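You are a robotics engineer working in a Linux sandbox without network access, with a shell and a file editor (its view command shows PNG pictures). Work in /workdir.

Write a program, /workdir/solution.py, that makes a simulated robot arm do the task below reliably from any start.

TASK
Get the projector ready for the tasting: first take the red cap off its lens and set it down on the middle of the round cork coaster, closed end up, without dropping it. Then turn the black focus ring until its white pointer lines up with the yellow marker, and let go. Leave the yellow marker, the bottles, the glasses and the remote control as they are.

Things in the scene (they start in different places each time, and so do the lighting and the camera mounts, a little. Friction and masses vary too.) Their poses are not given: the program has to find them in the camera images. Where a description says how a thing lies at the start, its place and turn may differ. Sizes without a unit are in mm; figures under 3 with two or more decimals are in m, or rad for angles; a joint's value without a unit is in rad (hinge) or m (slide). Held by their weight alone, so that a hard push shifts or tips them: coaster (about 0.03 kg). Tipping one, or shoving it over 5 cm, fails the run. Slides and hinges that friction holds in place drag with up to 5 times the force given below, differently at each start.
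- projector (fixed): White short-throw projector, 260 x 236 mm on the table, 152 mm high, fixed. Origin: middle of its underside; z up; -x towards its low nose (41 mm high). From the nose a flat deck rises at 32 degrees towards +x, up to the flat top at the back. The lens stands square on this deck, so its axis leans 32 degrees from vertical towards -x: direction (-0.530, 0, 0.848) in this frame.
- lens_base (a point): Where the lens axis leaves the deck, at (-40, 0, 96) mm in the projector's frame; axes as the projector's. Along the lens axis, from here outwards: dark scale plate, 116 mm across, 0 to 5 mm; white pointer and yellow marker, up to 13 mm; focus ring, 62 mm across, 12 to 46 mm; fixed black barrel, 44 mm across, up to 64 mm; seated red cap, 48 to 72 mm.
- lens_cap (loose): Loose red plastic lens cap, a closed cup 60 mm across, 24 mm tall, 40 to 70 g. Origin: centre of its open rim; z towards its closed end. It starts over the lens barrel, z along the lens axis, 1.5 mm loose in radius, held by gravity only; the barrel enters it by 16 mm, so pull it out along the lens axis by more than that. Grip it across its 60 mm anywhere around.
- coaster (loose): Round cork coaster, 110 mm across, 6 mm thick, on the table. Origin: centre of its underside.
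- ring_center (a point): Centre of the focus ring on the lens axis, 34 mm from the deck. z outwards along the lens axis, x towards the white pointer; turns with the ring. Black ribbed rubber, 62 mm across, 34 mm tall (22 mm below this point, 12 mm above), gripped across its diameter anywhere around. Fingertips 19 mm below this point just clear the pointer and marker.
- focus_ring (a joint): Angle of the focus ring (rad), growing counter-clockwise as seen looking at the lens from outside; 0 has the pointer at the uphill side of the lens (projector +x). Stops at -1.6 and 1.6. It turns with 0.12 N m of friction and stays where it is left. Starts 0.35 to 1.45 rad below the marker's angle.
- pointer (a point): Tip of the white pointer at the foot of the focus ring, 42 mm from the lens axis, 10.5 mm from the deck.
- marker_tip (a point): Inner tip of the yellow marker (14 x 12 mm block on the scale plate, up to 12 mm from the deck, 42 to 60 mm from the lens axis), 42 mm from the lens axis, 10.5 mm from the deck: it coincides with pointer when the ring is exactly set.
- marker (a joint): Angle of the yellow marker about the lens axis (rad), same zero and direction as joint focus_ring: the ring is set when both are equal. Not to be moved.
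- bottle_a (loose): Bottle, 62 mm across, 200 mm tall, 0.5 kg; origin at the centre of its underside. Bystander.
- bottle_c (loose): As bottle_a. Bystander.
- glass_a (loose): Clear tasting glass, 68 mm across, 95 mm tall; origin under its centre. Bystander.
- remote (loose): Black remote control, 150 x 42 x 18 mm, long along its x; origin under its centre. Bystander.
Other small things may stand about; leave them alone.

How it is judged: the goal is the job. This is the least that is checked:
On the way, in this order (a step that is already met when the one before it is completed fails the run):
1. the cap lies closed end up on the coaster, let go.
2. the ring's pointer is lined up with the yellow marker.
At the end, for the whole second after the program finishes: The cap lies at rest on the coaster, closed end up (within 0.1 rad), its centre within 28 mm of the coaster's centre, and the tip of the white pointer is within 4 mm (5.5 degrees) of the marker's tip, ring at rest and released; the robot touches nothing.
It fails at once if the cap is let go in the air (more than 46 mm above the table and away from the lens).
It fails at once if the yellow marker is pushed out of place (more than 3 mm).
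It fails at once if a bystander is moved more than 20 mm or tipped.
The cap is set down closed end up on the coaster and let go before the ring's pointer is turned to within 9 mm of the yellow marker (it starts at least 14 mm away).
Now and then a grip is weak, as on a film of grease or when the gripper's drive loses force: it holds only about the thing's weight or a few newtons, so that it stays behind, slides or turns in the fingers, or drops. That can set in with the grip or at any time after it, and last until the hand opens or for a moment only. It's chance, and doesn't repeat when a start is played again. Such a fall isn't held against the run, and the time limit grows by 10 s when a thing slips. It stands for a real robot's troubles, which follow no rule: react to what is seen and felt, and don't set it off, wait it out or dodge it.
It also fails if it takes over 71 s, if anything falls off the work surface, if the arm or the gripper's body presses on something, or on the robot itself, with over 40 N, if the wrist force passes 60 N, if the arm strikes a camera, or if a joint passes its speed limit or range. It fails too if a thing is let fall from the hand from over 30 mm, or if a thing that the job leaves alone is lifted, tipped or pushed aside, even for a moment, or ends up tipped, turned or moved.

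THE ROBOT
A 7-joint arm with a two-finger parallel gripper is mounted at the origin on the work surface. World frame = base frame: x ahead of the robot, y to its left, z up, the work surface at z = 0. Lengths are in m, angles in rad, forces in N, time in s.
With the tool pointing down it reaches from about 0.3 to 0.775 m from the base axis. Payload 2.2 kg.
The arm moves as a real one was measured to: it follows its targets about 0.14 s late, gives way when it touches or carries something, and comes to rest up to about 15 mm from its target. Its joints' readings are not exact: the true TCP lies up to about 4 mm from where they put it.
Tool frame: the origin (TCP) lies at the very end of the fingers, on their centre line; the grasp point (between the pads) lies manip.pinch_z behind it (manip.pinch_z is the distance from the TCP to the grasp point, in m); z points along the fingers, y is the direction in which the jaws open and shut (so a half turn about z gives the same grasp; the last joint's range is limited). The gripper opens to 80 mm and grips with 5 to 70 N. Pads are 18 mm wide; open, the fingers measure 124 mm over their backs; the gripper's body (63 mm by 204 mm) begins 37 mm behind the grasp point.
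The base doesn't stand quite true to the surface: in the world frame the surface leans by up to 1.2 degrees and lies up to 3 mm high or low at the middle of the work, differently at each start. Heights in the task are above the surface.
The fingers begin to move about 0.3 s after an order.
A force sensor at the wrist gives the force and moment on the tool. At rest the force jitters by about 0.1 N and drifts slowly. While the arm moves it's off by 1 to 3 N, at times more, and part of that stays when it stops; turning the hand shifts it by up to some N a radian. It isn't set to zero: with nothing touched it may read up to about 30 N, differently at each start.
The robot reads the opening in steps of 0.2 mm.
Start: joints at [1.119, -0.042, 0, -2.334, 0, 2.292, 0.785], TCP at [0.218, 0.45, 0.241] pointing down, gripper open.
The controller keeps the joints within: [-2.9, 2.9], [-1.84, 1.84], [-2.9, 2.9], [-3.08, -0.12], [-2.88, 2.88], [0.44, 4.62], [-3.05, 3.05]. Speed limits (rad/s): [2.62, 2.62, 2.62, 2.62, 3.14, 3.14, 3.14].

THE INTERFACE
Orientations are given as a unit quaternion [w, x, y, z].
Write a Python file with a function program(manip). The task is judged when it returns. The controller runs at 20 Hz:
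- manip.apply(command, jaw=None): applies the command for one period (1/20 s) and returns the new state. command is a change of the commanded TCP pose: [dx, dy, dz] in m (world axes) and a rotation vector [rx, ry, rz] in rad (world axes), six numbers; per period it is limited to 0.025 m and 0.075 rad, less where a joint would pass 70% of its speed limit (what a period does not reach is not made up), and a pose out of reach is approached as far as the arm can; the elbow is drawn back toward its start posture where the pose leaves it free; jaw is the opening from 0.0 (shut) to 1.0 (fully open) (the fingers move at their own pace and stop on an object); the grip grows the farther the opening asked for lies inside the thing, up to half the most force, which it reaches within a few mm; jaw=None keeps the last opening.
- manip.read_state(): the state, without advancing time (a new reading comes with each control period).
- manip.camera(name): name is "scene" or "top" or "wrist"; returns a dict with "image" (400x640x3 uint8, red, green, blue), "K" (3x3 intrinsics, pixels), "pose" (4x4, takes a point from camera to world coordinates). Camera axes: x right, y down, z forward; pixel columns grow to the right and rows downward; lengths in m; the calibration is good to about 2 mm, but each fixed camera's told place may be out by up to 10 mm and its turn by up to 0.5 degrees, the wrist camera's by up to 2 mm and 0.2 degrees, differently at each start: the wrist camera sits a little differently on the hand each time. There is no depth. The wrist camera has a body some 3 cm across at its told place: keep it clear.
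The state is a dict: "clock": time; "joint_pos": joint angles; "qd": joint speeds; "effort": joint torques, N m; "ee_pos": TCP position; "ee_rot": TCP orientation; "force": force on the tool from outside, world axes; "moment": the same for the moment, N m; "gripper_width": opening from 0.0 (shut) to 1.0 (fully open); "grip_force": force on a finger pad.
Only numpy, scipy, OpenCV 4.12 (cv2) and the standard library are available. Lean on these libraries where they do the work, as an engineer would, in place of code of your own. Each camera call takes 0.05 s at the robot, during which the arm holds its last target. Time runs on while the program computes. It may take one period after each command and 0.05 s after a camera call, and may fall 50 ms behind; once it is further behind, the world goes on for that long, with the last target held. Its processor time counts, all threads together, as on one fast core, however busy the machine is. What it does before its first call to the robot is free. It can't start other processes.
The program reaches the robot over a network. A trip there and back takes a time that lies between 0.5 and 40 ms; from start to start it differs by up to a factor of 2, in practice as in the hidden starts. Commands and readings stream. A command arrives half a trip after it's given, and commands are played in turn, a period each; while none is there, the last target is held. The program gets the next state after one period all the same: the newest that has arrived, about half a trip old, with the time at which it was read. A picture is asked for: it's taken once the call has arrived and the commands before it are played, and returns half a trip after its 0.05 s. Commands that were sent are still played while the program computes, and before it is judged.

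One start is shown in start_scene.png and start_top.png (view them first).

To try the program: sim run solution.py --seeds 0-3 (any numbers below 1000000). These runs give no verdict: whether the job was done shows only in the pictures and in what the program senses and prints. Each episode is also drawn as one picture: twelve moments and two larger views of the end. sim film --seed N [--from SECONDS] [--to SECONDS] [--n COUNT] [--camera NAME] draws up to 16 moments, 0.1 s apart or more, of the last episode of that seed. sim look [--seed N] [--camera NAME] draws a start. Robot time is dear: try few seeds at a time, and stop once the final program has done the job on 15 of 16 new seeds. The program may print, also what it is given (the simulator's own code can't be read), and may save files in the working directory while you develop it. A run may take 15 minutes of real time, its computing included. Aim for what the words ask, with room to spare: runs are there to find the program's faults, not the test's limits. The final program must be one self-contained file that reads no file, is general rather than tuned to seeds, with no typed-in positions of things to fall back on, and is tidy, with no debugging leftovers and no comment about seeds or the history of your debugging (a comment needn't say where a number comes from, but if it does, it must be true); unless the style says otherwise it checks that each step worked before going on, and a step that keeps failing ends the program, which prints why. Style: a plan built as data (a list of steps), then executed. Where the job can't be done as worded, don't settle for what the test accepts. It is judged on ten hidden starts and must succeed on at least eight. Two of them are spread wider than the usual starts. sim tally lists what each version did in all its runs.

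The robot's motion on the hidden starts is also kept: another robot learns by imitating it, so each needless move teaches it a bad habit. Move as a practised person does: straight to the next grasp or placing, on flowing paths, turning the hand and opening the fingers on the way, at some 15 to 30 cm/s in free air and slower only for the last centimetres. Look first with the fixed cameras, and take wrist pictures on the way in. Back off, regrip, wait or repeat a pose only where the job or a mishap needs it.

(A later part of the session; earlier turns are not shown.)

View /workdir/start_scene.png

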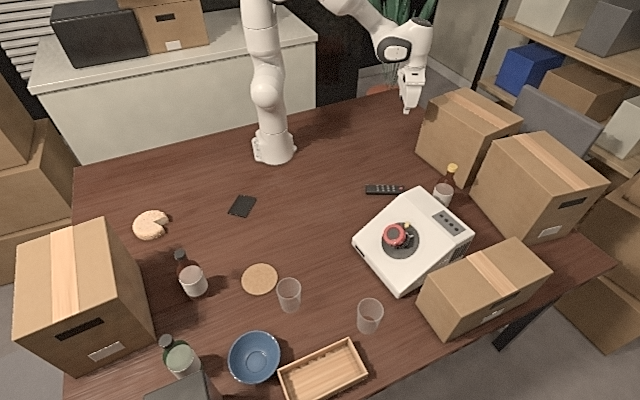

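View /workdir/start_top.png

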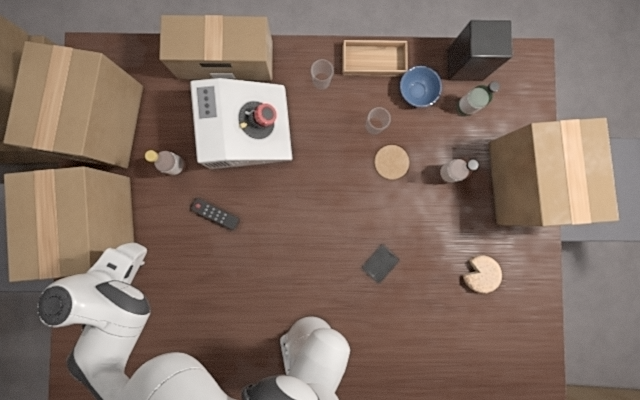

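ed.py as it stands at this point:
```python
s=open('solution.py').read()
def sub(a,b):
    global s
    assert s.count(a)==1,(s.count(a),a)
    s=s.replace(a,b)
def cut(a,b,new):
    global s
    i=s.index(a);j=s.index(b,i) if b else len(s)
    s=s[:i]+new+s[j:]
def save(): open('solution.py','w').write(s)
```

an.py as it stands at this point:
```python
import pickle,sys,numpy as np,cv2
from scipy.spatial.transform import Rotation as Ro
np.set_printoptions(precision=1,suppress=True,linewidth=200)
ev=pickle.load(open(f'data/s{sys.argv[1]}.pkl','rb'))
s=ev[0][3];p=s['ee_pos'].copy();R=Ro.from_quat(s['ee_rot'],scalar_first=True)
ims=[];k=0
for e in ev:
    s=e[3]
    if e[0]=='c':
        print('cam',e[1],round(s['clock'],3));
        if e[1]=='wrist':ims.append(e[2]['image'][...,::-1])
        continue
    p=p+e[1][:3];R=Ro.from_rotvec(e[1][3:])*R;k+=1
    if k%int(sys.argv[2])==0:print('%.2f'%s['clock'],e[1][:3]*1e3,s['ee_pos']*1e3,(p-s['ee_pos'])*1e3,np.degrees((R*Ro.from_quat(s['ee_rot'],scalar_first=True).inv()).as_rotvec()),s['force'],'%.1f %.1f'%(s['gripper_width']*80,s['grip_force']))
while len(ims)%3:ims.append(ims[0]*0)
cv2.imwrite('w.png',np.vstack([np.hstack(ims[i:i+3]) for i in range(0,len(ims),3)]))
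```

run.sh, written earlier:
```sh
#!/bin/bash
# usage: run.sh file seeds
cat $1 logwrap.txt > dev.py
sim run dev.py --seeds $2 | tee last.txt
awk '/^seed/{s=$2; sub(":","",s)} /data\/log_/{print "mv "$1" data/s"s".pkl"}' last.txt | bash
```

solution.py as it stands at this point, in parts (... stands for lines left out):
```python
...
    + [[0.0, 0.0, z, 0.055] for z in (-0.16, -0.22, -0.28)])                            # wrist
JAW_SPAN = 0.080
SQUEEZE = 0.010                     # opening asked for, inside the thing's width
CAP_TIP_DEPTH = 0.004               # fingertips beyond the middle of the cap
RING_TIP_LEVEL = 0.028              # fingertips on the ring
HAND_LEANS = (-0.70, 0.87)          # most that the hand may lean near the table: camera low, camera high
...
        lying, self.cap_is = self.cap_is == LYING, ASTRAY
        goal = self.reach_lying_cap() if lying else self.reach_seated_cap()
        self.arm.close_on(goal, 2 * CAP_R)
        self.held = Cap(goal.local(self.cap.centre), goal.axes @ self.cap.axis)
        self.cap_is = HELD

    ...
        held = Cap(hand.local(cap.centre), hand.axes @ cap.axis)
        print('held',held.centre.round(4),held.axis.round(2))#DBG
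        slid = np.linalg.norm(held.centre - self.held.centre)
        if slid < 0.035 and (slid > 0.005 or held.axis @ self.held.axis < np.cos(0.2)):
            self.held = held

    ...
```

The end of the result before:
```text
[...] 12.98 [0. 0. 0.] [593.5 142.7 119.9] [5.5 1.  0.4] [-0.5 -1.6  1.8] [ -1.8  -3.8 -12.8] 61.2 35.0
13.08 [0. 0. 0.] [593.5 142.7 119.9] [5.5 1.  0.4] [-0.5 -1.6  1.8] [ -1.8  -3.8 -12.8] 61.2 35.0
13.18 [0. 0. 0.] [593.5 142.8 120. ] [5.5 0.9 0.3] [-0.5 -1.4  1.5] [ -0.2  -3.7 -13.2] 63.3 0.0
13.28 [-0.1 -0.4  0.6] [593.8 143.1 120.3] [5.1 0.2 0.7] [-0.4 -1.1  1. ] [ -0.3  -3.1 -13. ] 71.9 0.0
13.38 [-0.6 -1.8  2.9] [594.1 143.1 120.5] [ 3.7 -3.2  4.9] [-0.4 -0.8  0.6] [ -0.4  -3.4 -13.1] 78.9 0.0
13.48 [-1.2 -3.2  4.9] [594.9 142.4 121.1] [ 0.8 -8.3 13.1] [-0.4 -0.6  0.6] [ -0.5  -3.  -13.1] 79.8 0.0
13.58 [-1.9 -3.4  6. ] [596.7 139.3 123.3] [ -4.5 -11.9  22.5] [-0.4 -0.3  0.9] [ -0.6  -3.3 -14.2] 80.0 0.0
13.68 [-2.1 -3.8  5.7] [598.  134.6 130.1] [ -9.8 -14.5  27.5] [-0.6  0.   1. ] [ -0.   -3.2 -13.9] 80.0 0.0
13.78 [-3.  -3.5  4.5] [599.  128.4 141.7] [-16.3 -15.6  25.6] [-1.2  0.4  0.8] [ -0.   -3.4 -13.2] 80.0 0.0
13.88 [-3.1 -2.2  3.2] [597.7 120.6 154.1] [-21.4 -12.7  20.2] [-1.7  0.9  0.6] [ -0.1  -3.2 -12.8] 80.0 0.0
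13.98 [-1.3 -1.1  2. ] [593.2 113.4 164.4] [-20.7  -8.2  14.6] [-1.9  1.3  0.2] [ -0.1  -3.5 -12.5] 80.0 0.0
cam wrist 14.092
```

```bash
cd /workdir; cat > edit.py <<'E'
from ed import *
sub("CAP_TIP_DEPTH = 0.004 ","CAP_TIP_DEPTH = 0.002 ")
sub("self.held = Cap(goal.local(self.cap.centre), goal.axes @ self.cap.axis)","hand = self.arm.pose\n        self.held = Cap(hand.local(self.cap.centre), hand.axes @ self.cap.axis)")
sub("slid > 0.005","slid > 0.006")
save()
E
python3 edit.py
cat > fault.txt <<'E'

_track=Arm.track; _F=dict(n=None,jaw=None,used=False)
def track(self,pose,opening=None,free=np.eye(6)):
    if _F['n'] is not None:
        _F['n']+=1
        if _F['n']==T0: opening=JAW
        if _F['n']==T1: opening=BACK
        if opening==JAW_SPAN or _F['n']>=T1: _F['n']=None
    _track(self,pose,opening,free)
Arm.track=track
_close=Arm.close_on
def close_on(self,goal,width):
    _close(self,goal,width)
    if not _F['used'] and abs(width-WIDTH)<1e-4: _F.update(n=0,used=True)
Arm.close_on=close_on
E
f(){ (cat solution.py; echo "WIDTH,T0,T1,JAW,BACK=$2"; cat fault.txt) > f.py; ./run.sh f.py $1; }
f 6 ".06,1,11,.064,.05"; f 7 ".06,8,12,.066,.05"; f 8 ".06,22,26,.066,.05"; f 9 ".062,2,90,.066,.052"
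```

```text
seed 6: ran (20.69 s)
  peaks (forces smoothed over 0.04 s; joint_speed as a share of its limit): {'wrist_N': 12.08, 'joint_speed': 0.48}
  printed:
    survey [0.543 0.058 0.096] 1.58 [ 0.448 -0.288  0.006]
    -- survey the table 0.0
    lens (array([0.5485, 0.0572, 0.0971]), 1.567, 32.1, array([-0.408,  0.001]))
    lens (array([0.5485, 0.0573, 0.098 ]), 1.566, 32.3, array([-0.417, -0.006]))
    closed [-1.8 -0.1  3.1] 59.6 35.0
    -- grip the cap 4.08
    room 0.058 0.56
    'carry the cap to the coaster' failed at 5.4 s: the cap slipped out of the fingers.
    lens None
    spot [0.54019428 0.02473371 0.16699993]
    room 0.103 0.31
    lens (array([0.5471, 0.0567, 0.0969]), 1.578, 32.4, array([-0.427, -0.022]))
    -- find the cap 8.07
    closed [-1.1  1.3  1.3] 59.4 35.0
    -- grip the cap 10.08
    room 0.059 0.57
    cap (array([ 0.466 , -0.2412,  0.1771]), array([-0.01, -0.06,  1.  ])) 2 1.04
    held [ 0.0017  0.0009 -0.0062] [ 0.03 -0.   -1.  ]
    coaster [ 0.45073982 -0.29017123  0.00726994]
    -- carry the cap to the coaster 12.71
    touch [ 0.0015 -0.001   0.0086]
    -- set the cap down 13.66
    coaster [ 0.45045591 -0.29037442  0.00800728]
    cap (array([ 0.4542, -0.29  ,  0.0211]), array([0.02, 0.02, 1.  ])) 2 0.67
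    lens (array([0.5479, 0.0571, 0.0985]), 1.578, 32.4, array([-0.431, -0.04 ]))
    lens (array([0.5481, 0.0567, 0.0984]), 1.578, 32.4, array([-0.432, -0.019]))
    -- check the cap and reach for the ring 16.44
    closed [ 0.4 -1.1  0.4] 61.2 34.9
    -- grip the ring 17.04
    dial [-0.437 -0.026]
    dial [-0.28  -0.023]
    dial [-0.027 -0.022]
    -- turn the ring 18.07
    dial [-0.017 -0.013]
    -- let go of the ring 19.33
    Done: the cap is on the coaster, the pointer 0.2 degrees from the marker.
    data/log_8369101819.pkl
seed 6 drawn, picture: /workdir/pics/film_21_6.png
1 run
seed 7: ran (29.15 s, 0.14 s of it while the program computed)
  peaks (forces smoothed over 0.04 s; joint_speed as a share of its limit): {'wrist_N': 10.25, 'joint_speed': 0.72}
  printed:
    survey [0.458 0.218 0.096] 1.06 [ 0.42  -0.168  0.006]
    -- survey the table 0.0
    lens (array([0.4587, 0.22  , 0.0989]), 1.09, 32.9, array([-0.647,  0.171]))
    lens (array([0.4584, 0.2202, 0.0988]), 1.087, 33.0, array([-0.644,  0.172]))
    closed [-0.9  1.3 -0. ] 59.4 35.0
    -- grip the cap 3.16
    room 0.12 0.58
    'carry the cap to the coaster' failed at 4.5 s: the cap slipped out of the fingers.
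    lens None
    spot [ 0.3126928  -0.06060613  0.00930388]
    room 0.009 0.28
    lens None
    cap (array([ 0.3171, -0.0573,  0.0201]), array([ 0.01, -0.04, -1.  ])) 1 0.31
    -- find the cap 6.92
    room 0.048 0.87
    cap (array([ 0.3149, -0.0603,  0.0161]), array([ 0.01,  0.02, -1.  ])) 1 0.22
    closed [1.  0.9 1.7] 57.8 35.0
    -- grip the cap 9.32
    room 0.104 1.57
    cap (array([ 0.3706, -0.1253,  0.1467]), array([-0.4 , -0.79, -0.47])) 1 1.45
    held [-0.0016  0.0005 -0.0032] [-0.79  0.03  0.61]
    coaster [ 0.41486845 -0.16834982  0.0038895 ]
    -- carry the cap to the coaster 12.28
    touch [ 0.0007 -0.0017  0.03  ]
    -- set the cap down 13.08
    coaster [ 0.41345404 -0.17139265  0.00461732]
    cap (array([ 0.4117, -0.1723,  0.0363]), array([-0.46, -0.88, -0.11])) 1 0.49
    'check the cap and reach for the ring' failed at 14.0 s: the cap is not closed end up on the middle of the coaster.
    lens None
    spot [ 0.37764041 -0.20392984  0.01078221]
    room 0.115 0.64
    lens None
    cap (array([ 0.406 , -0.1683,  0.0314]), array([-0.46, -0.89,  0.02])) 1 0.37
    coaster [ 0.41610241 -0.16858133  0.00349012]
    -- find the cap 15.74
    room 0.075 0.87
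    cap (array([ 0.408 , -0.167 ,  0.0338]), array([-0.47, -0.88,  0.05])) 2 1.49
    closed [-0.5  1.5  1.2] 59.6 35.0
    -- grip the cap 18.02
    room 0.103 1.52
    cap None 2 2.2
    coaster [ 0.41508471 -0.17003575  0.00315289]
    -- carry the cap to the coaster 20.88
    touch [ 0.0009 -0.0029  0.0113]
    -- set the cap down 21.78
    coaster [ 0.41366502 -0.17183339  0.00506706]
    cap (array([ 0.4181, -0.1717,  0.0171]), array([0.01, 0.  , 1.  ])) 2 0.59
    lens (array([0.4582, 0.2214, 0.1005]), 1.087, 33.0, array([-0.635,  0.127]))
    lens (array([0.4588, 0.2213, 0.1005]), 1.087, 33.0, array([-0.638,  0.164]))
    -- check the cap and reach for the ring 24.54
    closed [0.7 0.7 1.1] 61.2 35.0
    -- grip the ring 25.14
    dial [-0.645  0.155]
    dial [-0.37   0.159]
    dial [-0.132  0.161]
    dial [0.156 0.162]
    -- turn the ring 26.55
    dial [0.16  0.161]
    -- let go of the ring 27.8
    Done: the cap is on the coaster, the pointer 0.1 degrees from the marker.
    data/log_8413660096.pkl
seed 7 drawn, picture: /workdir/pics/film_22_7.png
1 run
seed 8: ran (20.23 s, 0.08 s of it while the program computed)
  peaks (forces smoothed over 0.04 s; joint_speed as a share of its limit): {'wrist_N': 13.59, 'joint_speed': 0.61}
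  printed:
    survey [0.487 0.036 0.096] 1.26 [ 0.312 -0.296  0.006]
    -- survey the table 0.0
    lens (array([0.4879, 0.0408, 0.0925]), 1.296, 32.2, array([-0.661,  0.118]))
    lens (array([0.4876, 0.0416, 0.0928]), 1.295, 32.2, array([-0.664,  0.12 ]))
    closed [-0.6  0.8  1.3] 59.6 35.0
    -- grip the cap 3.91
    room 0.098 0.56
    cap (array([ 0.353 , -0.2153,  0.0327]), array([-0.12, -0.58,  0.81])) 2 1.09
    held [ 0.0136 -0.0029  0.1455] [-0.49  0.07 -0.87]
    'carry the cap to the coaster' failed at 6.0 s: the cap slipped out of the fingers.
    lens None
    spot [ 0.35809226 -0.21275614  0.01108231]
    room 0.107 0.05
    lens None
    cap (array([ 0.3663, -0.1878,  0.0175]), array([-0.04,  0.  ,  1.  ])) 2 0.44
    -- find the cap 8.12
    room 0.085 0.0
    cap (array([ 0.366 , -0.1876,  0.0159]), array([-0.02,  0.01,  1.  ])) 2 0.42
    closed [-0.4  1.2  1. ] 58.9 35.1
    -- grip the cap 10.01
    room 0.098 0.0
    cap None 2 2.2
    coaster [ 0.31202278 -0.29207738  0.00493579]
    -- carry the cap to the coaster 12.22
    touch [ 0.0009 -0.0009  0.0144]
    -- set the cap down 12.92
    coaster [ 0.31191357 -0.29180345  0.00700786]
    cap (array([ 0.3131, -0.2959,  0.0195]), array([0.02, 0.04, 1.  ])) 2 1.33
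    lens (array([0.4888, 0.043 , 0.0953]), 1.295, 32.2, array([-0.661,  0.099]))
    lens (array([0.4885, 0.0418, 0.0951]), 1.295, 32.2, array([-0.657,  0.116]))
    -- check the cap and reach for the ring 15.72
    closed [0.4 0.2 0.4] 61.2 35.0
    -- grip the ring 16.32
    dial [-0.661  0.118]
    dial [-0.382  0.123]
    dial [0.122 0.12 ]
    -- turn the ring 17.62
    dial [0.133 0.116]
    -- let go of the ring 18.88
    Done: the cap is on the coaster, the pointer 0.9 degrees from the marker.
    data/log_8448631286.pkl
seed 8 drawn, picture: /workdir/pics/film_23_8.png
1 run
seed 9: ran (19.11 s)
  peaks (forces smoothed over 0.04 s; joint_speed as a share of its limit): {'wrist_N': 11.61, 'joint_speed': 0.5}
  printed:
    survey [0.537 0.188 0.096] 1.46 [ 0.344 -0.288  0.006]
    -- survey the table 0.0
    lens (array([0.5295, 0.1831, 0.0914]), 1.481, 32.0, array([-0.716, -0.003]))
    lens (array([0.5296, 0.1836, 0.0916]), 1.482, 32.0, array([-0.723, -0.006]))
    closed [-0.8  0.1  2.7] 59.6 35.0
    -- grip the cap 3.57
    room 0.13 0.56
    cap (array([ 0.3636, -0.2382,  0.1913]), array([-0.04, -0.04,  1.  ])) 2 0.78
    held [ 0.002   0.0012 -0.0082] [ 0.03 -0.02 -1.  ]
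    coaster [ 0.33737489 -0.29381452  0.00663991]
    -- carry the cap to the coaster 6.78
    touch [ 0.0006 -0.0004  0.0073]
    -- set the cap down 7.72
    coaster [ 0.33711946 -0.29425807  0.00955275]
    cap (array([ 0.3404, -0.2942,  0.0216]), array([0.02, 0.03, 1.  ])) 2 0.57
    lens (array([0.5294, 0.1847, 0.0926]), 1.482, 32.0, array([-0.734, -0.011]))
    lens (array([0.5292, 0.1836, 0.0926]), 1.482, 32.0, array([-0.734, -0.009]))
    -- check the cap and reach for the ring 11.13
    closed [ 0.7 -1.1  0.7] 61.2 35.0
    -- grip the ring 11.73
    dial [-0.751 -0.005]
    dial [-0.612 -0.   ]
    dial [-0.615 -0.008]
    'turn the ring' failed at 13.1 s: the ring did not follow the hand.
    -- check the cap and reach for the ring 14.74
    closed [ 0.8 -1.3  1.1] 61.2 35.0
    -- grip the ring 15.34
    dial [-0.614 -0.002]
    dial [-0.334 -0.001]
    dial [-0.002 -0.008]
    -- turn the ring 16.5
    dial [ 0.01  -0.006]
    -- let go of the ring 17.75
    Done: the cap is on the coaster, the pointer 0.9 degrees from the marker.
    data/log_8479558110.pkl
seed 9 drawn, picture: /workdir/pics/film_24_9.png
1 run
```

View /workdir/pics/film_22_7.png

```bash
cd /workdir; python3 an.py 8 3 | sed -n 28,95p | cut -c1-140; cp w.png w8.png; python3 an.py 6 2 | sed -n 40,85p | cut -c1-140;  python3 an.py 7 2 >/dev/null
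```

View /workdir/w8.png

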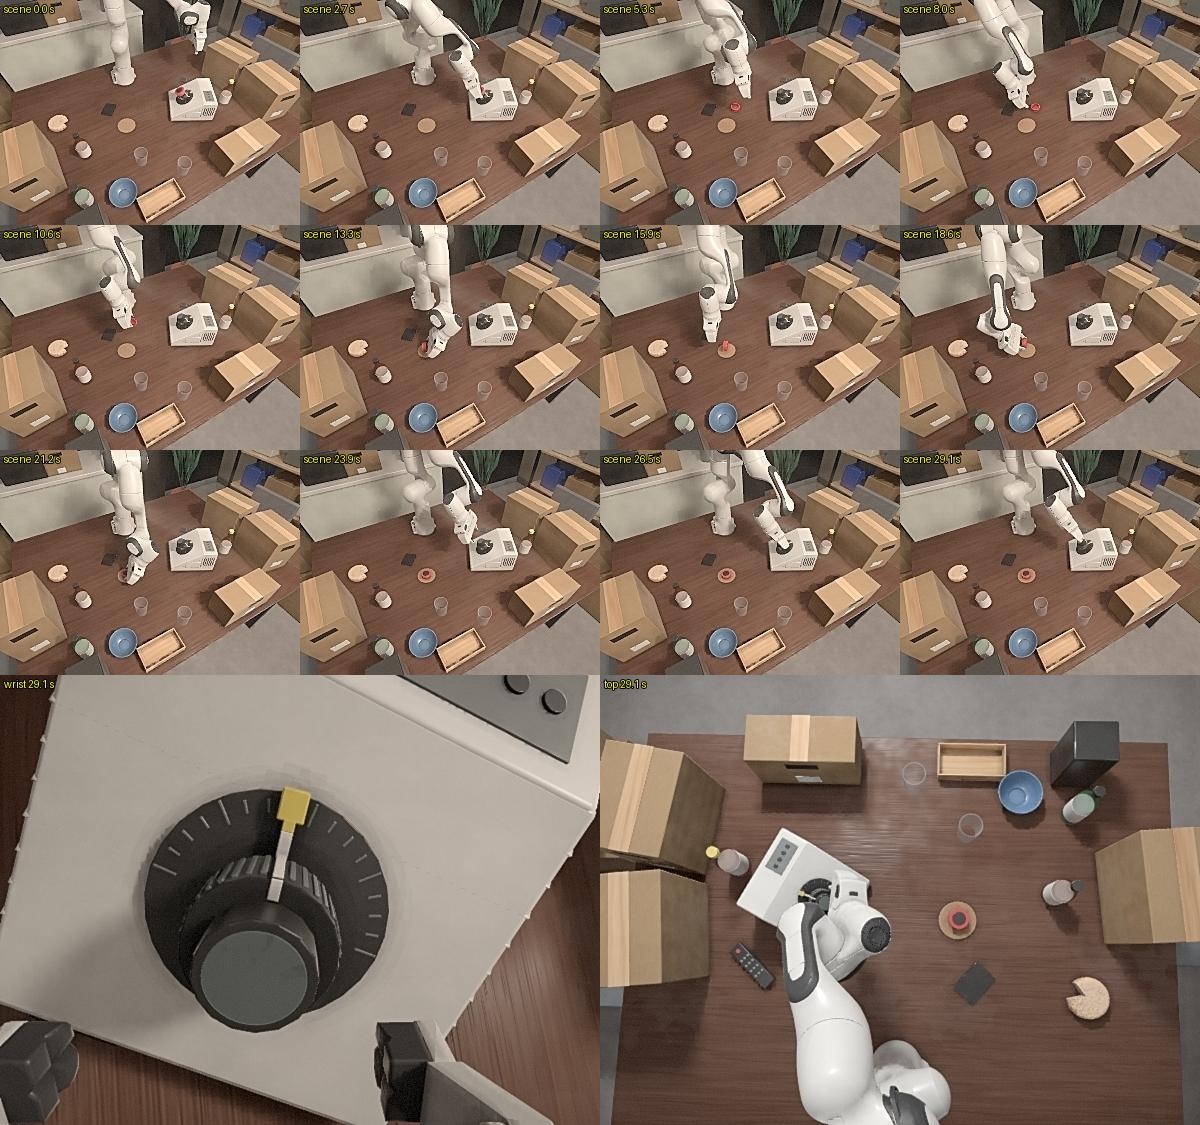

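```text
3.81 [-0.1  0.3  0.3] [479.9  11.9 140.5] [4.6 1.8 1.8] [-0.4 -0.  -0.6] [0.1 0.4 7. ] 64.4 0.0
3.96 [-0.2 -0.8  1.3] [479.9  11.8 140.5] [4.4 1.1 3.1] [-0.  -0.2 -0.6] [-1.1  0.3  8.7] 59.6 35.0
4.11 [-0.9 -2.5  3.9] [480.4  11.7 141.6] [ 2.2 -4.6 11. ] [ 0.3 -0.3 -0.6] [-0.4  0.7  5.7] 59.6 35.0
4.26 [-0.3 -4.   5.9] [479.9   9.3 148.8] [ -0.4 -12.8  18.1] [-0.   0.  -0.6] [-2.3  0.2  3.8] 59.6 35.0
4.41 [-3.1 -7.6  7. ] [478.7   0.3 164.3] [ -5.7 -20.6  23.2] [-1.4  0.6 -0.4] [0.  0.9 6.3] 59.6 35.0
4.56 [ -6.  -11.6   4.4] [474.5 -17.2 188.1] [-17.4 -35.4  16.8] [-3.8  1.9 -0.5] [0.8 2.3 6.7] 59.6 35.0
4.71 [ -6.6 -11.4   1.6] [461.4 -51.9 209.1] [-23.4 -35.2   3.2] [-5.3  3.  -0.6] [0.1 0.9 6.7] 59.6 35.0
4.86 [ -6.9 -11.7  -0.4] [442.1 -92.  219.8] [-24.5 -29.7  -6.9] [-6.1  3.5 -0.5] [0.9 0.5 8.9] 59.6 35.0
5.01 [ -6.9 -11.8  -2.1] [ 420.1 -127.7  219.9] [-23.2 -29.3 -11.7] [-6.4  3.7 -0.5] [-0.7 -0.2  6.8] 59.6 35.0
5.16 [ -6.9 -11.4  -3.9] [ 398.3 -161.2  213.6] [-22.2 -30.6 -15.3] [-6.3  3.6 -0.3] [0.7 0.1 7. ] 59.6 35.0
5.31 [ -6.4 -11.   -5.8] [ 376.  -193.4  203.4] [-19.6 -31.8 -20.4] [-6.2  2.7  0.5] [-0.8  0.9  7.7] 61.7 0.0
5.46 [-6.1 -9.8 -8.1] [ 357.1 -224.8  189.1] [-19.7 -31.1 -28.1] [-5.8  2.7  1.1] [0.1 0.2 7.9] 65.8 0.0
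cam wrist 5.608
5.66 [ -4.4  -7.3 -11.2] [ 333.8 -259.1  160.5] [-11.7 -21.8 -29.6] [-3.9  2.6  0.7] [-1.5 -1.1  6.9] 51.9 0.0
5.81 [-3.3 -6.2 -3.4] [ 323.5 -275.   139.5] [-11.7 -29.4 -22.4] [-4.1  3.3  1. ] [0.9 1.4 7.8] 50.1 0.0
5.96 [ 2.5  1.9 -0. ] [ 312.3 -292.6  122.3] [ 3.2 -7.  -9.1] [-1.2  1.1  0.3] [-0.6 -0.7  6.9] 50.1 0.0
6.11 [0. 0. 0.] [ 311.4 -294.9  112.5] [ 4.1 -4.8  0.6] [-0.1 -0.6 -0.1] [0.  0.3 7.5] 50.1 0.0
6.26 [0. 0. 0.] [ 313.5 -294.   110.5] [ 2.  -5.6  2.7] [-0.1 -0.9 -0.5] [0.2 0.9 7.9] 50.1 0.0
6.41 [0. 0. 0.] [ 313.6 -295.4  109.9] [ 1.9 -4.2  3.2] [-0.3 -0.7 -0.2] [0.1 0.5 7.9] 60.8 0.0
6.56 [0. 0. 0.] [ 313.5 -296.3  109.1] [ 2.  -3.3  4.1] [-0.4 -0.6 -0.1] [0.1 0.5 7.6] 75.5 0.0
cam wrist 6.667
cam wrist 6.717
6.82 [-0.   1.1  1.8] [ 313.6 -297.   108. ] [ 1.9 -1.5  7. ] [-0.6 -0.6 -0.2] [-0.   0.4  7.6] 80.0 0.0
cam wrist 6.917
7.02 [-0.5 -0.5  3.9] [ 313.8 -297.2  107.4] [ 1.3 -1.7 12.6] [-0.3 -1.1 -0.6] [0.1 0.8 7.4] 80.0 0.0
7.17 [0.5 2.3 5.1] [ 314.9 -298.9  110.8] [ 0.8  3.6 23.6] [ 0.6 -1.4 -0.8] [0.1 0.5 7.5] 80.0 0.0
7.32 [3.4 6.4 3.7] [ 317.9 -295.7  121.2] [ 5.5 15.4 26.3] [ 1.  -1.7 -0.6] [ 0.2 -0.3  6.4] 80.0 0.0
7.47 [2.8 8.7 0.7] [ 329.4 -282.3  136.5] [ 5.4 28.4 16.3] [ 0.8 -1.6 -0.4] [-0.4 -0.   8.7] 80.0 0.0
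7.62 [ 1.3  4.8 -1.1] [ 343.1 -258.   145.9] [-3.6 22.   4.4] [ 0.5 -0.7 -0.4] [0.5 0.6 8.1] 80.0 0.0
7.77 [ 3.3  3.9 -1.6] [ 347.7 -236.3  145.4] [-0.3 12.4  1. ] [-0.1 -0.8 -0.9] [0.3 1.8 8.1] 80.0 0.0
7.92 [ 1.1  2.5 -4.3] [ 352.  -223.2  142.7] [ 2.   9.1 -6. ] [-0.1 -1.2 -1.3] [0.2 0.1 7.4] 80.0 0.0
8.07 [ 0.7 -0.8 -4.1] [ 355.7 -213.1  138.4] [ -0.3  -0.7 -15.4] [-0.  -0.3 -1.6] [0.1 1.3 7.9] 80.0 0.0
cam wrist 8.175
8.36 [1.8 1.  3.1] [ 354.2 -210.8  122.1] [ 5.3 -2.   0.3] [ 0.1 -0.6 -0.3] [-0.1  0.6  7.1] 80.0 0.0
8.51 [ 0.1  2.3 -5.7] [ 356.2 -208.7  119.2] [  4.7   2.2 -13.9] [ 0.1 -0.5  0.2] [-0.3  0.5  8.1] 80.0 0.0
8.66 [ 1.3  3.9 -7.4] [ 360.9 -202.8  111. ] [  2.6   6.8 -25.3] [-0.1  0.1  0.3] [-0.2  0.3  8.3] 80.0 0.0
8.81 [-0.3 -0.9 -8.1] [ 364.9 -192.6   92.6] [ -0.2  -0.5 -33.3] [-0.3  0.5  0.4] [0.8 1.5 8.2] 80.0 0.0
cam wrist 8.858
9.01 [ 1.6  0.3 -5.9] [ 362.  -186.3   61.1] [  6.5  -6.9 -19. ] [-0.  -0.2  0.1] [-0.1  0.7  7.2] 80.0 0.0
9.16 [-0.2  0.5 -4.9] [ 363.1 -186.8   44.4] [  7.2  -4.5 -17.7] [ 0.2 -0.6  0.1] [-0.1 -0.   7.7] 80.0 0.0
9.31 [-0.  -0.3 -2.9] [ 365.2 -186.8   30.4] [  4.   -4.9 -14.7] [ 0.2 -0.5  0. ] [0.3 0.9 7.8] 80.0 0.0
9.46 [0.4 0.3 0.2] [ 365.  -187.6   18.9] [ 5.8 -3.8 -6.6] [ 0.1 -0.7 -0. ] [-0.4  0.7  6.9] 80.0 0.0
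9.61 [-0.5  0.1 -0.3] [ 365.9 -188.3   13.4] [ 4.2 -2.2 -1.6] [ 0.  -0.9  0.2] [0.  0.5 7.5] 80.0 0.0
9.76 [-0.2 -0.2 -0.3] [ 366.9 -187.9   12.8] [ 2.  -3.1 -2.1] [-0.1 -0.7  0.3] [0.1 0.7 7.8] 77.8 0.0
9.91 [-0.1  0.3  0.3] [ 367.  -188.2   12.8] [ 1.3 -2.2 -1.6] [-0.2 -0.4  0.5] [-0.1  0.5  7.8] 64.4 0.0
10.06 [0.  0.  1.4] [ 367.  -188.2   12.8] [ 1.3 -2.2 -0.1] [-0.2 -0.4  0.5] [-0.1  0.6  7.7] 58.9 35.1
10.21 [0.  0.  5.3] [ 367.1 -188.1   12.8] [ 1.2 -2.3 12.4] [-0.2 -0.4  0.4] [-0.2  0.4  6.9] 58.9 35.1
10.36 [-0.7  0.3  7.6] [ 369.1 -188.9   16.5] [-2.  -1.3 29.9] [-0.  -0.2 -0.4] [0.  1.1 6.2] 58.9 35.1
10.51 [-0.2  0.3 11.1] [ 371.9 -193.    32. ] [-5.1  3.8 43.7] [-0.  -0.3 -0.6] [-0.4  0.7  5.7] 58.9 35.1
10.66 [-1.9  1.6  9.2] [ 375.9 -196.3   61.7] [-13.1  10.7  47.3] [-0.  -0.6 -0.7] [0.2 1.  7. ] 58.9 35.1
10.81 [-0.5 -5.7  4.1] [ 375.4 -193.8   96.7] [-18.2   2.8  28. ] [-0.2 -0.3 -0.6] [0.4 0.7 7.8] 58.9 35.1
10.96 [-5.3 -9.9  1.9] [ 368.3 -196.1  121. ] [-21.6 -20.8  13.6] [-0.3  0.3 -0.4] [-0.5  2.2  7.9] 58.9 35.1
11.11 [ -6.  -11.7  -2.6] [ 354.7 -217.5  131.3] [-26.5 -34.4  -0.2] [-0.2  0.6  0.5] [0.7 1.6 7.8] 58.9 35.1
cam wrist 11.208
11.31 [-0.7 -7.2 -5.8] [ 324.6 -258.4  128.9] [ -7.  -21.3 -12.3] [-0.3  0.5  0.9] [-0.9  0.   8.3] 58.9 35.1
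11.46 [-0.7 -3.4 -8. ] [ 311.6 -276.4  120.9] [  4.3 -17.8 -26.2] [-0.2  0.4  0.6] [-0.4  0.3  7.7] 58.9 35.1
cam wrist 11.517
11.67 [ 2.4 -0.4 -8.1] [ 307.8 -288.7   96.9] [  6.   -8.1 -29. ] [0.  0.1 0.3] [0.5 0.3 7.4] 58.9 35.1
11.82 [ 0.2 -1.  -5.5] [ 308.6 -290.6   74. ] [  5.9  -9.8 -25.2] [ 0.1 -0.1  0.2] [-0.1 -0.   7.5] 58.9 35.1
11.97 [ 0.4  0.6 -3.9] [ 310.1 -292.6   52.4] [  5.4  -7.5 -16.5] [ 0.1 -0.7 -0. ] [0.7 0.9 7. ] 58.9 35.1
12.12 [ 0.1  0.4 -3. ] [ 311.6 -293.6   36.5] [  4.6  -4.5 -10.4] [-0. -1. -0.] [-0.  1.  7.] 58.9 35.1
12.27 [-0.1 -0.2 -1.6] [ 312.7 -292.9   26.4] [ 3.5 -5.4 -6.4] [-0.1 -1.  -0.1] [0.1 0.6 7.1] 58.9 35.1
12.42 [ 0.1  0.2 -1.6] [ 312.9 -292.9   20.7] [ 3.6 -5.2 -5.4] [-0.1 -0.9 -0. ] [0.1 0.2 7.1] 58.9 35.1
12.57 [0. 0. 0.] [ 313.6 -293.5   19.5] [ 2.9 -4.4 -1.7] [-0.1 -0.6  0.1] [-0.1  0.7  7.6] 58.9 35.1
12.72 [0. 0. 0.] [ 313.8 -293.7   19.6] [ 2.7 -4.2 -1.8] [-0.1 -0.5  0.1] [0.  0.5 7.3] 58.9 35.1
12.87 [0. 0. 0.] [ 314.  -293.5   19.5] [ 2.5 -4.4 -1.8] [-0.1 -0.5  0.1] [0.1 0.4 7.6] 61.0 0.0
13.02 [-0.3 -0.   2.1] [ 314.3 -293.6   19.6] [ 1.9 -4.4  1.7] [-0.2 -0.4  0.2] [0.2 0.4 7.5] 74.4 0.0
13.17 [-0.3  0.3  5.9] [ 315.1 -294.5   20.2] [ 0.6 -2.8 15.9] [-0.1 -0.2  0.2] [0.1 0.7 7.1] 79.8 0.0
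3.83 [-0.9  0.1  1.3] [551.7  26.2 143. ] [-5.9  0.8  8.6] [-0.1 -0.6  0. ] [-5.4 11.9  1.6] 74.6 0.0
3.93 [-1.  -0.7  1.1] [551.6  26.6 142.3] [-7.7 -0.8 11.7] [-0.6 -0.4  0.1] [-10.3  10.6   3.9] 65.3 4.0
4.03 [0. 0. 0.] [548.1  26.5 142.6] [-4.2 -0.6 11.5] [-0.5 -0.5 -0.3] [-5.7 11.8  0.8] 59.6 35.0
4.13 [-0.  -0.8  1.3] [548.6  26.4 144.3] [-4.7 -1.4 11.1] [-0.6 -0.2 -0.4] [-6.3 11.3 -0. ] 59.6 35.0
4.23 [ 0.5 -1.5  3.9] [548.6  25.7 145. ] [-5.1 -3.3 14.2] [-0.5  0.1 -0.6] [-5.  12.3  1. ] 59.6 35.0
4.33 [ 0.2 -2.7  4.6] [548.4  23.9 146.6] [-4.8 -6.8 21.1] [-0.4  0.  -0.7] [-5.1 12.8  0.8] 59.6 35.0
4.43 [-0.2 -3.4  5.8] [548.7  19.7 151.1] [-5.3 -8.9 27.5] [-0.1  0.1 -0.6] [-5.3 13.   1.1] 61.2 0.0
4.53 [-0.8 -6.1  6.8] [549.3  13.5 159.7] [ -7.1 -13.2  32.2] [ 0.1  0.3 -0.4] [-5.8 12.7  1.1] 63.7 0.0
4.63 [ -1.9 -10.4   6.8] [548.1   4.7 171.9] [ -9.  -22.9  33.7] [-0.4  0.5 -0.4] [-5.4 13.1  1.6] 64.0 0.0
4.73 [ -3.4 -12.2   4.2] [545.7 -10.3 186.2] [-12.8 -32.   29.4] [-1.5  0.5 -0.5] [-5.1 13.4  2.2] 64.0 0.0
4.83 [ -4.  -12.6   1.9] [541.5 -32.  199.7] [-16.4 -35.3  20.9] [-2.5  0.7 -0.6] [-4.2 12.8  2.1] 64.0 0.0
4.93 [ -4.4 -12.6   0.2] [535.8 -58.1 209.9] [-19.3 -34.5  11.8] [-3.5  0.9 -0.5] [-4.5 12.8  2.7] 62.4 0.0
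5.03 [ -4.7 -12.6  -1.2] [528.8 -85.7 215.5] [-21.5 -32.1   4.4] [-4.3  1.  -0.5] [-4.5 12.1  2.8] 54.0 0.0
5.13 [-1.9 -0.8 -1.8] [ 519.1 -111.7  216.3] [-18.4 -19.7  -0.1] [-4.4  0.5 -0.7] [-4.1 11.   1.4] 50.4 0.0
5.23 [-0.9 -3.7  0.5] [ 510.8 -130.9  213.9] [-11.6  -4.8   2.7] [-3.3  0.1 -0.5] [-5.9 10.7  1.1] 50.1 0.0
5.33 [-1.7 -8.2 -0.1] [ 505.8 -139.8  211.3] [ -9.7 -12.1   5.6] [-2.4 -0.3 -0.4] [-5.5 12.5  0.9] 50.1 0.0
5.43 [0. 0. 0.] [ 503.1 -147.3  210.1] [ -8.7 -10.2   6. ] [-1.6 -0.4 -0.5] [-4.6 12.5  1.4] 50.1 0.0
5.53 [0. 0. 0.] [ 501.1 -154.4  209.7] [-6.7 -3.1  6.4] [-1.1 -0.5 -0.1] [-5.3 11.9  2.2] 50.1 0.0
5.63 [0. 0. 0.] [ 500.  -158.   209.5] [-5.6  0.4  6.6] [-1.  -0.5  0.1] [-5.  12.   1.7] 50.1 0.0
5.73 [0. 0. 0.] [ 499.9 -158.6  209.3] [-5.5  1.   6.8] [-1.  -0.5  0.1] [-5.2 12.1  1.7] 51.7 0.0
5.83 [0. 0. 0.] [ 500.2 -157.8  209.1] [-5.8  0.3  7. ] [-1.  -0.4 -0. ] [-5.3 12.2  1.6] 59.9 0.0
5.93 [0. 0. 0.] [ 500.6 -157.1  208.9] [-6.2 -0.5  7.2] [-1.1 -0.4 -0.2] [-5.1 12.3  1.7] 69.8 0.0
6.03 [0. 0. 0.] [ 500.8 -156.7  208.9] [-6.4 -0.8  7.2] [-1.1 -0.4 -0.3] [-5.1 12.4  1.5] 78.2 0.0
cam wrist 6.1
cam wrist 6.15
cam top 6.208
6.31 [ 0.3  1.1 -0.3] [ 500.7 -157.2  209. ] [-6.   0.8  6.7] [-1.1 -0.3 -0.3] [-5.2 12.1  1.6] 80.0 0.0
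cam top 6.417
6.47 [-0.1 -0.3  1.5] [ 501.  -156.6  209. ] [-6.5 -0.6  8.3] [-1.2 -0.2 -0.4] [-5.1 12.2  1.5] 80.0 0.0
6.57 [0.3 0.8 4.1] [ 500.9 -156.6  209.4] [-6.6 -0.8 15.4] [-1.1 -0.2 -0.6] [-5.3 12.1  1.1] 80.0 0.0
6.67 [0.3 1.9 5.2] [ 501.1 -157.3  212.1] [-6.3  3.  22.6] [-1.  -0.  -0.7] [-5.4 11.8  0.9] 80.0 0.0
6.77 [0.5 3.5 6.1] [ 501.8 -156.5  218.4] [-6.2  8.3 28.1] [-1.1  0.3 -0.5] [-4.8 11.8  0.6] 80.0 0.0
6.87 [1.5 6.1 7.2] [ 502.3 -152.1  228.3] [-3.9 14.6 32. ] [-1.7  0.4 -0.4] [-5.1 11.   0.9] 80.0 0.0
6.97 [ 2.1 10.1  7.9] [ 503.9 -143.7  241.6] [-1.5 24.3 34.3] [-3.   0.4 -0.4] [-5.2 11.   1.9] 80.0 0.0
7.07 [ 2.4 11.6  6.7] [ 507.1 -130.4  257.2] [ 0.  33.9 32.9] [-4.3  0.3 -0.4] [-5.7 11.5  1.9] 80.0 0.0
7.17 [ 2.6 12.2  5.2] [ 511.8 -110.5  273.5] [ 0.4 38.2 27.8] [-5.   0.2 -0.3] [-5.  10.7  1.9] 80.0 0.0
7.27 [ 2.7 12.3  3.7] [516.9 -84.7 288.1] [ 0.8 37.1 21.4] [-5.1  0.2 -0.4] [-5.2 12.1  1.6] 80.0 0.0
7.37 [2.3 9.  1.3] [521.2 -56.6 299.2] [ 1.1 28.4 13.9] [-4.4  0.3 -0.6] [-5.  12.7  3.1] 80.0 0.0
7.47 [ 2.3  6.8 -0.1] [524.6 -31.  305.8] [ 2.2 17.4  7.8] [-3.4  0.5 -0.8] [-4.8 12.5  2.4] 80.0 0.0
7.57 [ 2.3  6.1 -1.2] [527.  -12.1 308.3] [ 4.5 10.9  3.5] [-2.6  0.6 -0.9] [-5.1 12.5  1.4] 80.0 0.0
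7.67 [ 3.   5.7 -3.5] [527.9   0.3 309. ] [ 9.3 10.2 -2.9] [-2.1  0.8 -0.9] [-4.9 12.9  1.7] 80.0 0.0
7.77 [ 2.3  3.9 -4.6] [529.3   9.5 307.4] [ 13.   10.  -10.3] [-1.7  0.8 -0.7] [-5.3 12.2  2.3] 80.0 0.0
7.87 [ 1.5  1.4 -3.6] [531.4  17.1 302.1] [ 14.2   6.4 -12.9] [-1.5  0.3 -0.6] [-5.5 12.3  2.5] 80.0 0.0
7.97 [-0.1  0.3 -2.2] [534.9  22.3 294. ] [11.7  2.  -9.8] [-1.3 -0.4 -0.6] [-5.2 12.2  1.6] 80.0 0.0
8.07 [-0.5  0.8 -0. ] [538.4  24.6 285.4] [ 7.3  1.2 -2.7] [-1.3 -0.8 -0.6] [-5.1 11.9  0.6] 80.0 0.0
cam wrist 8.133
```

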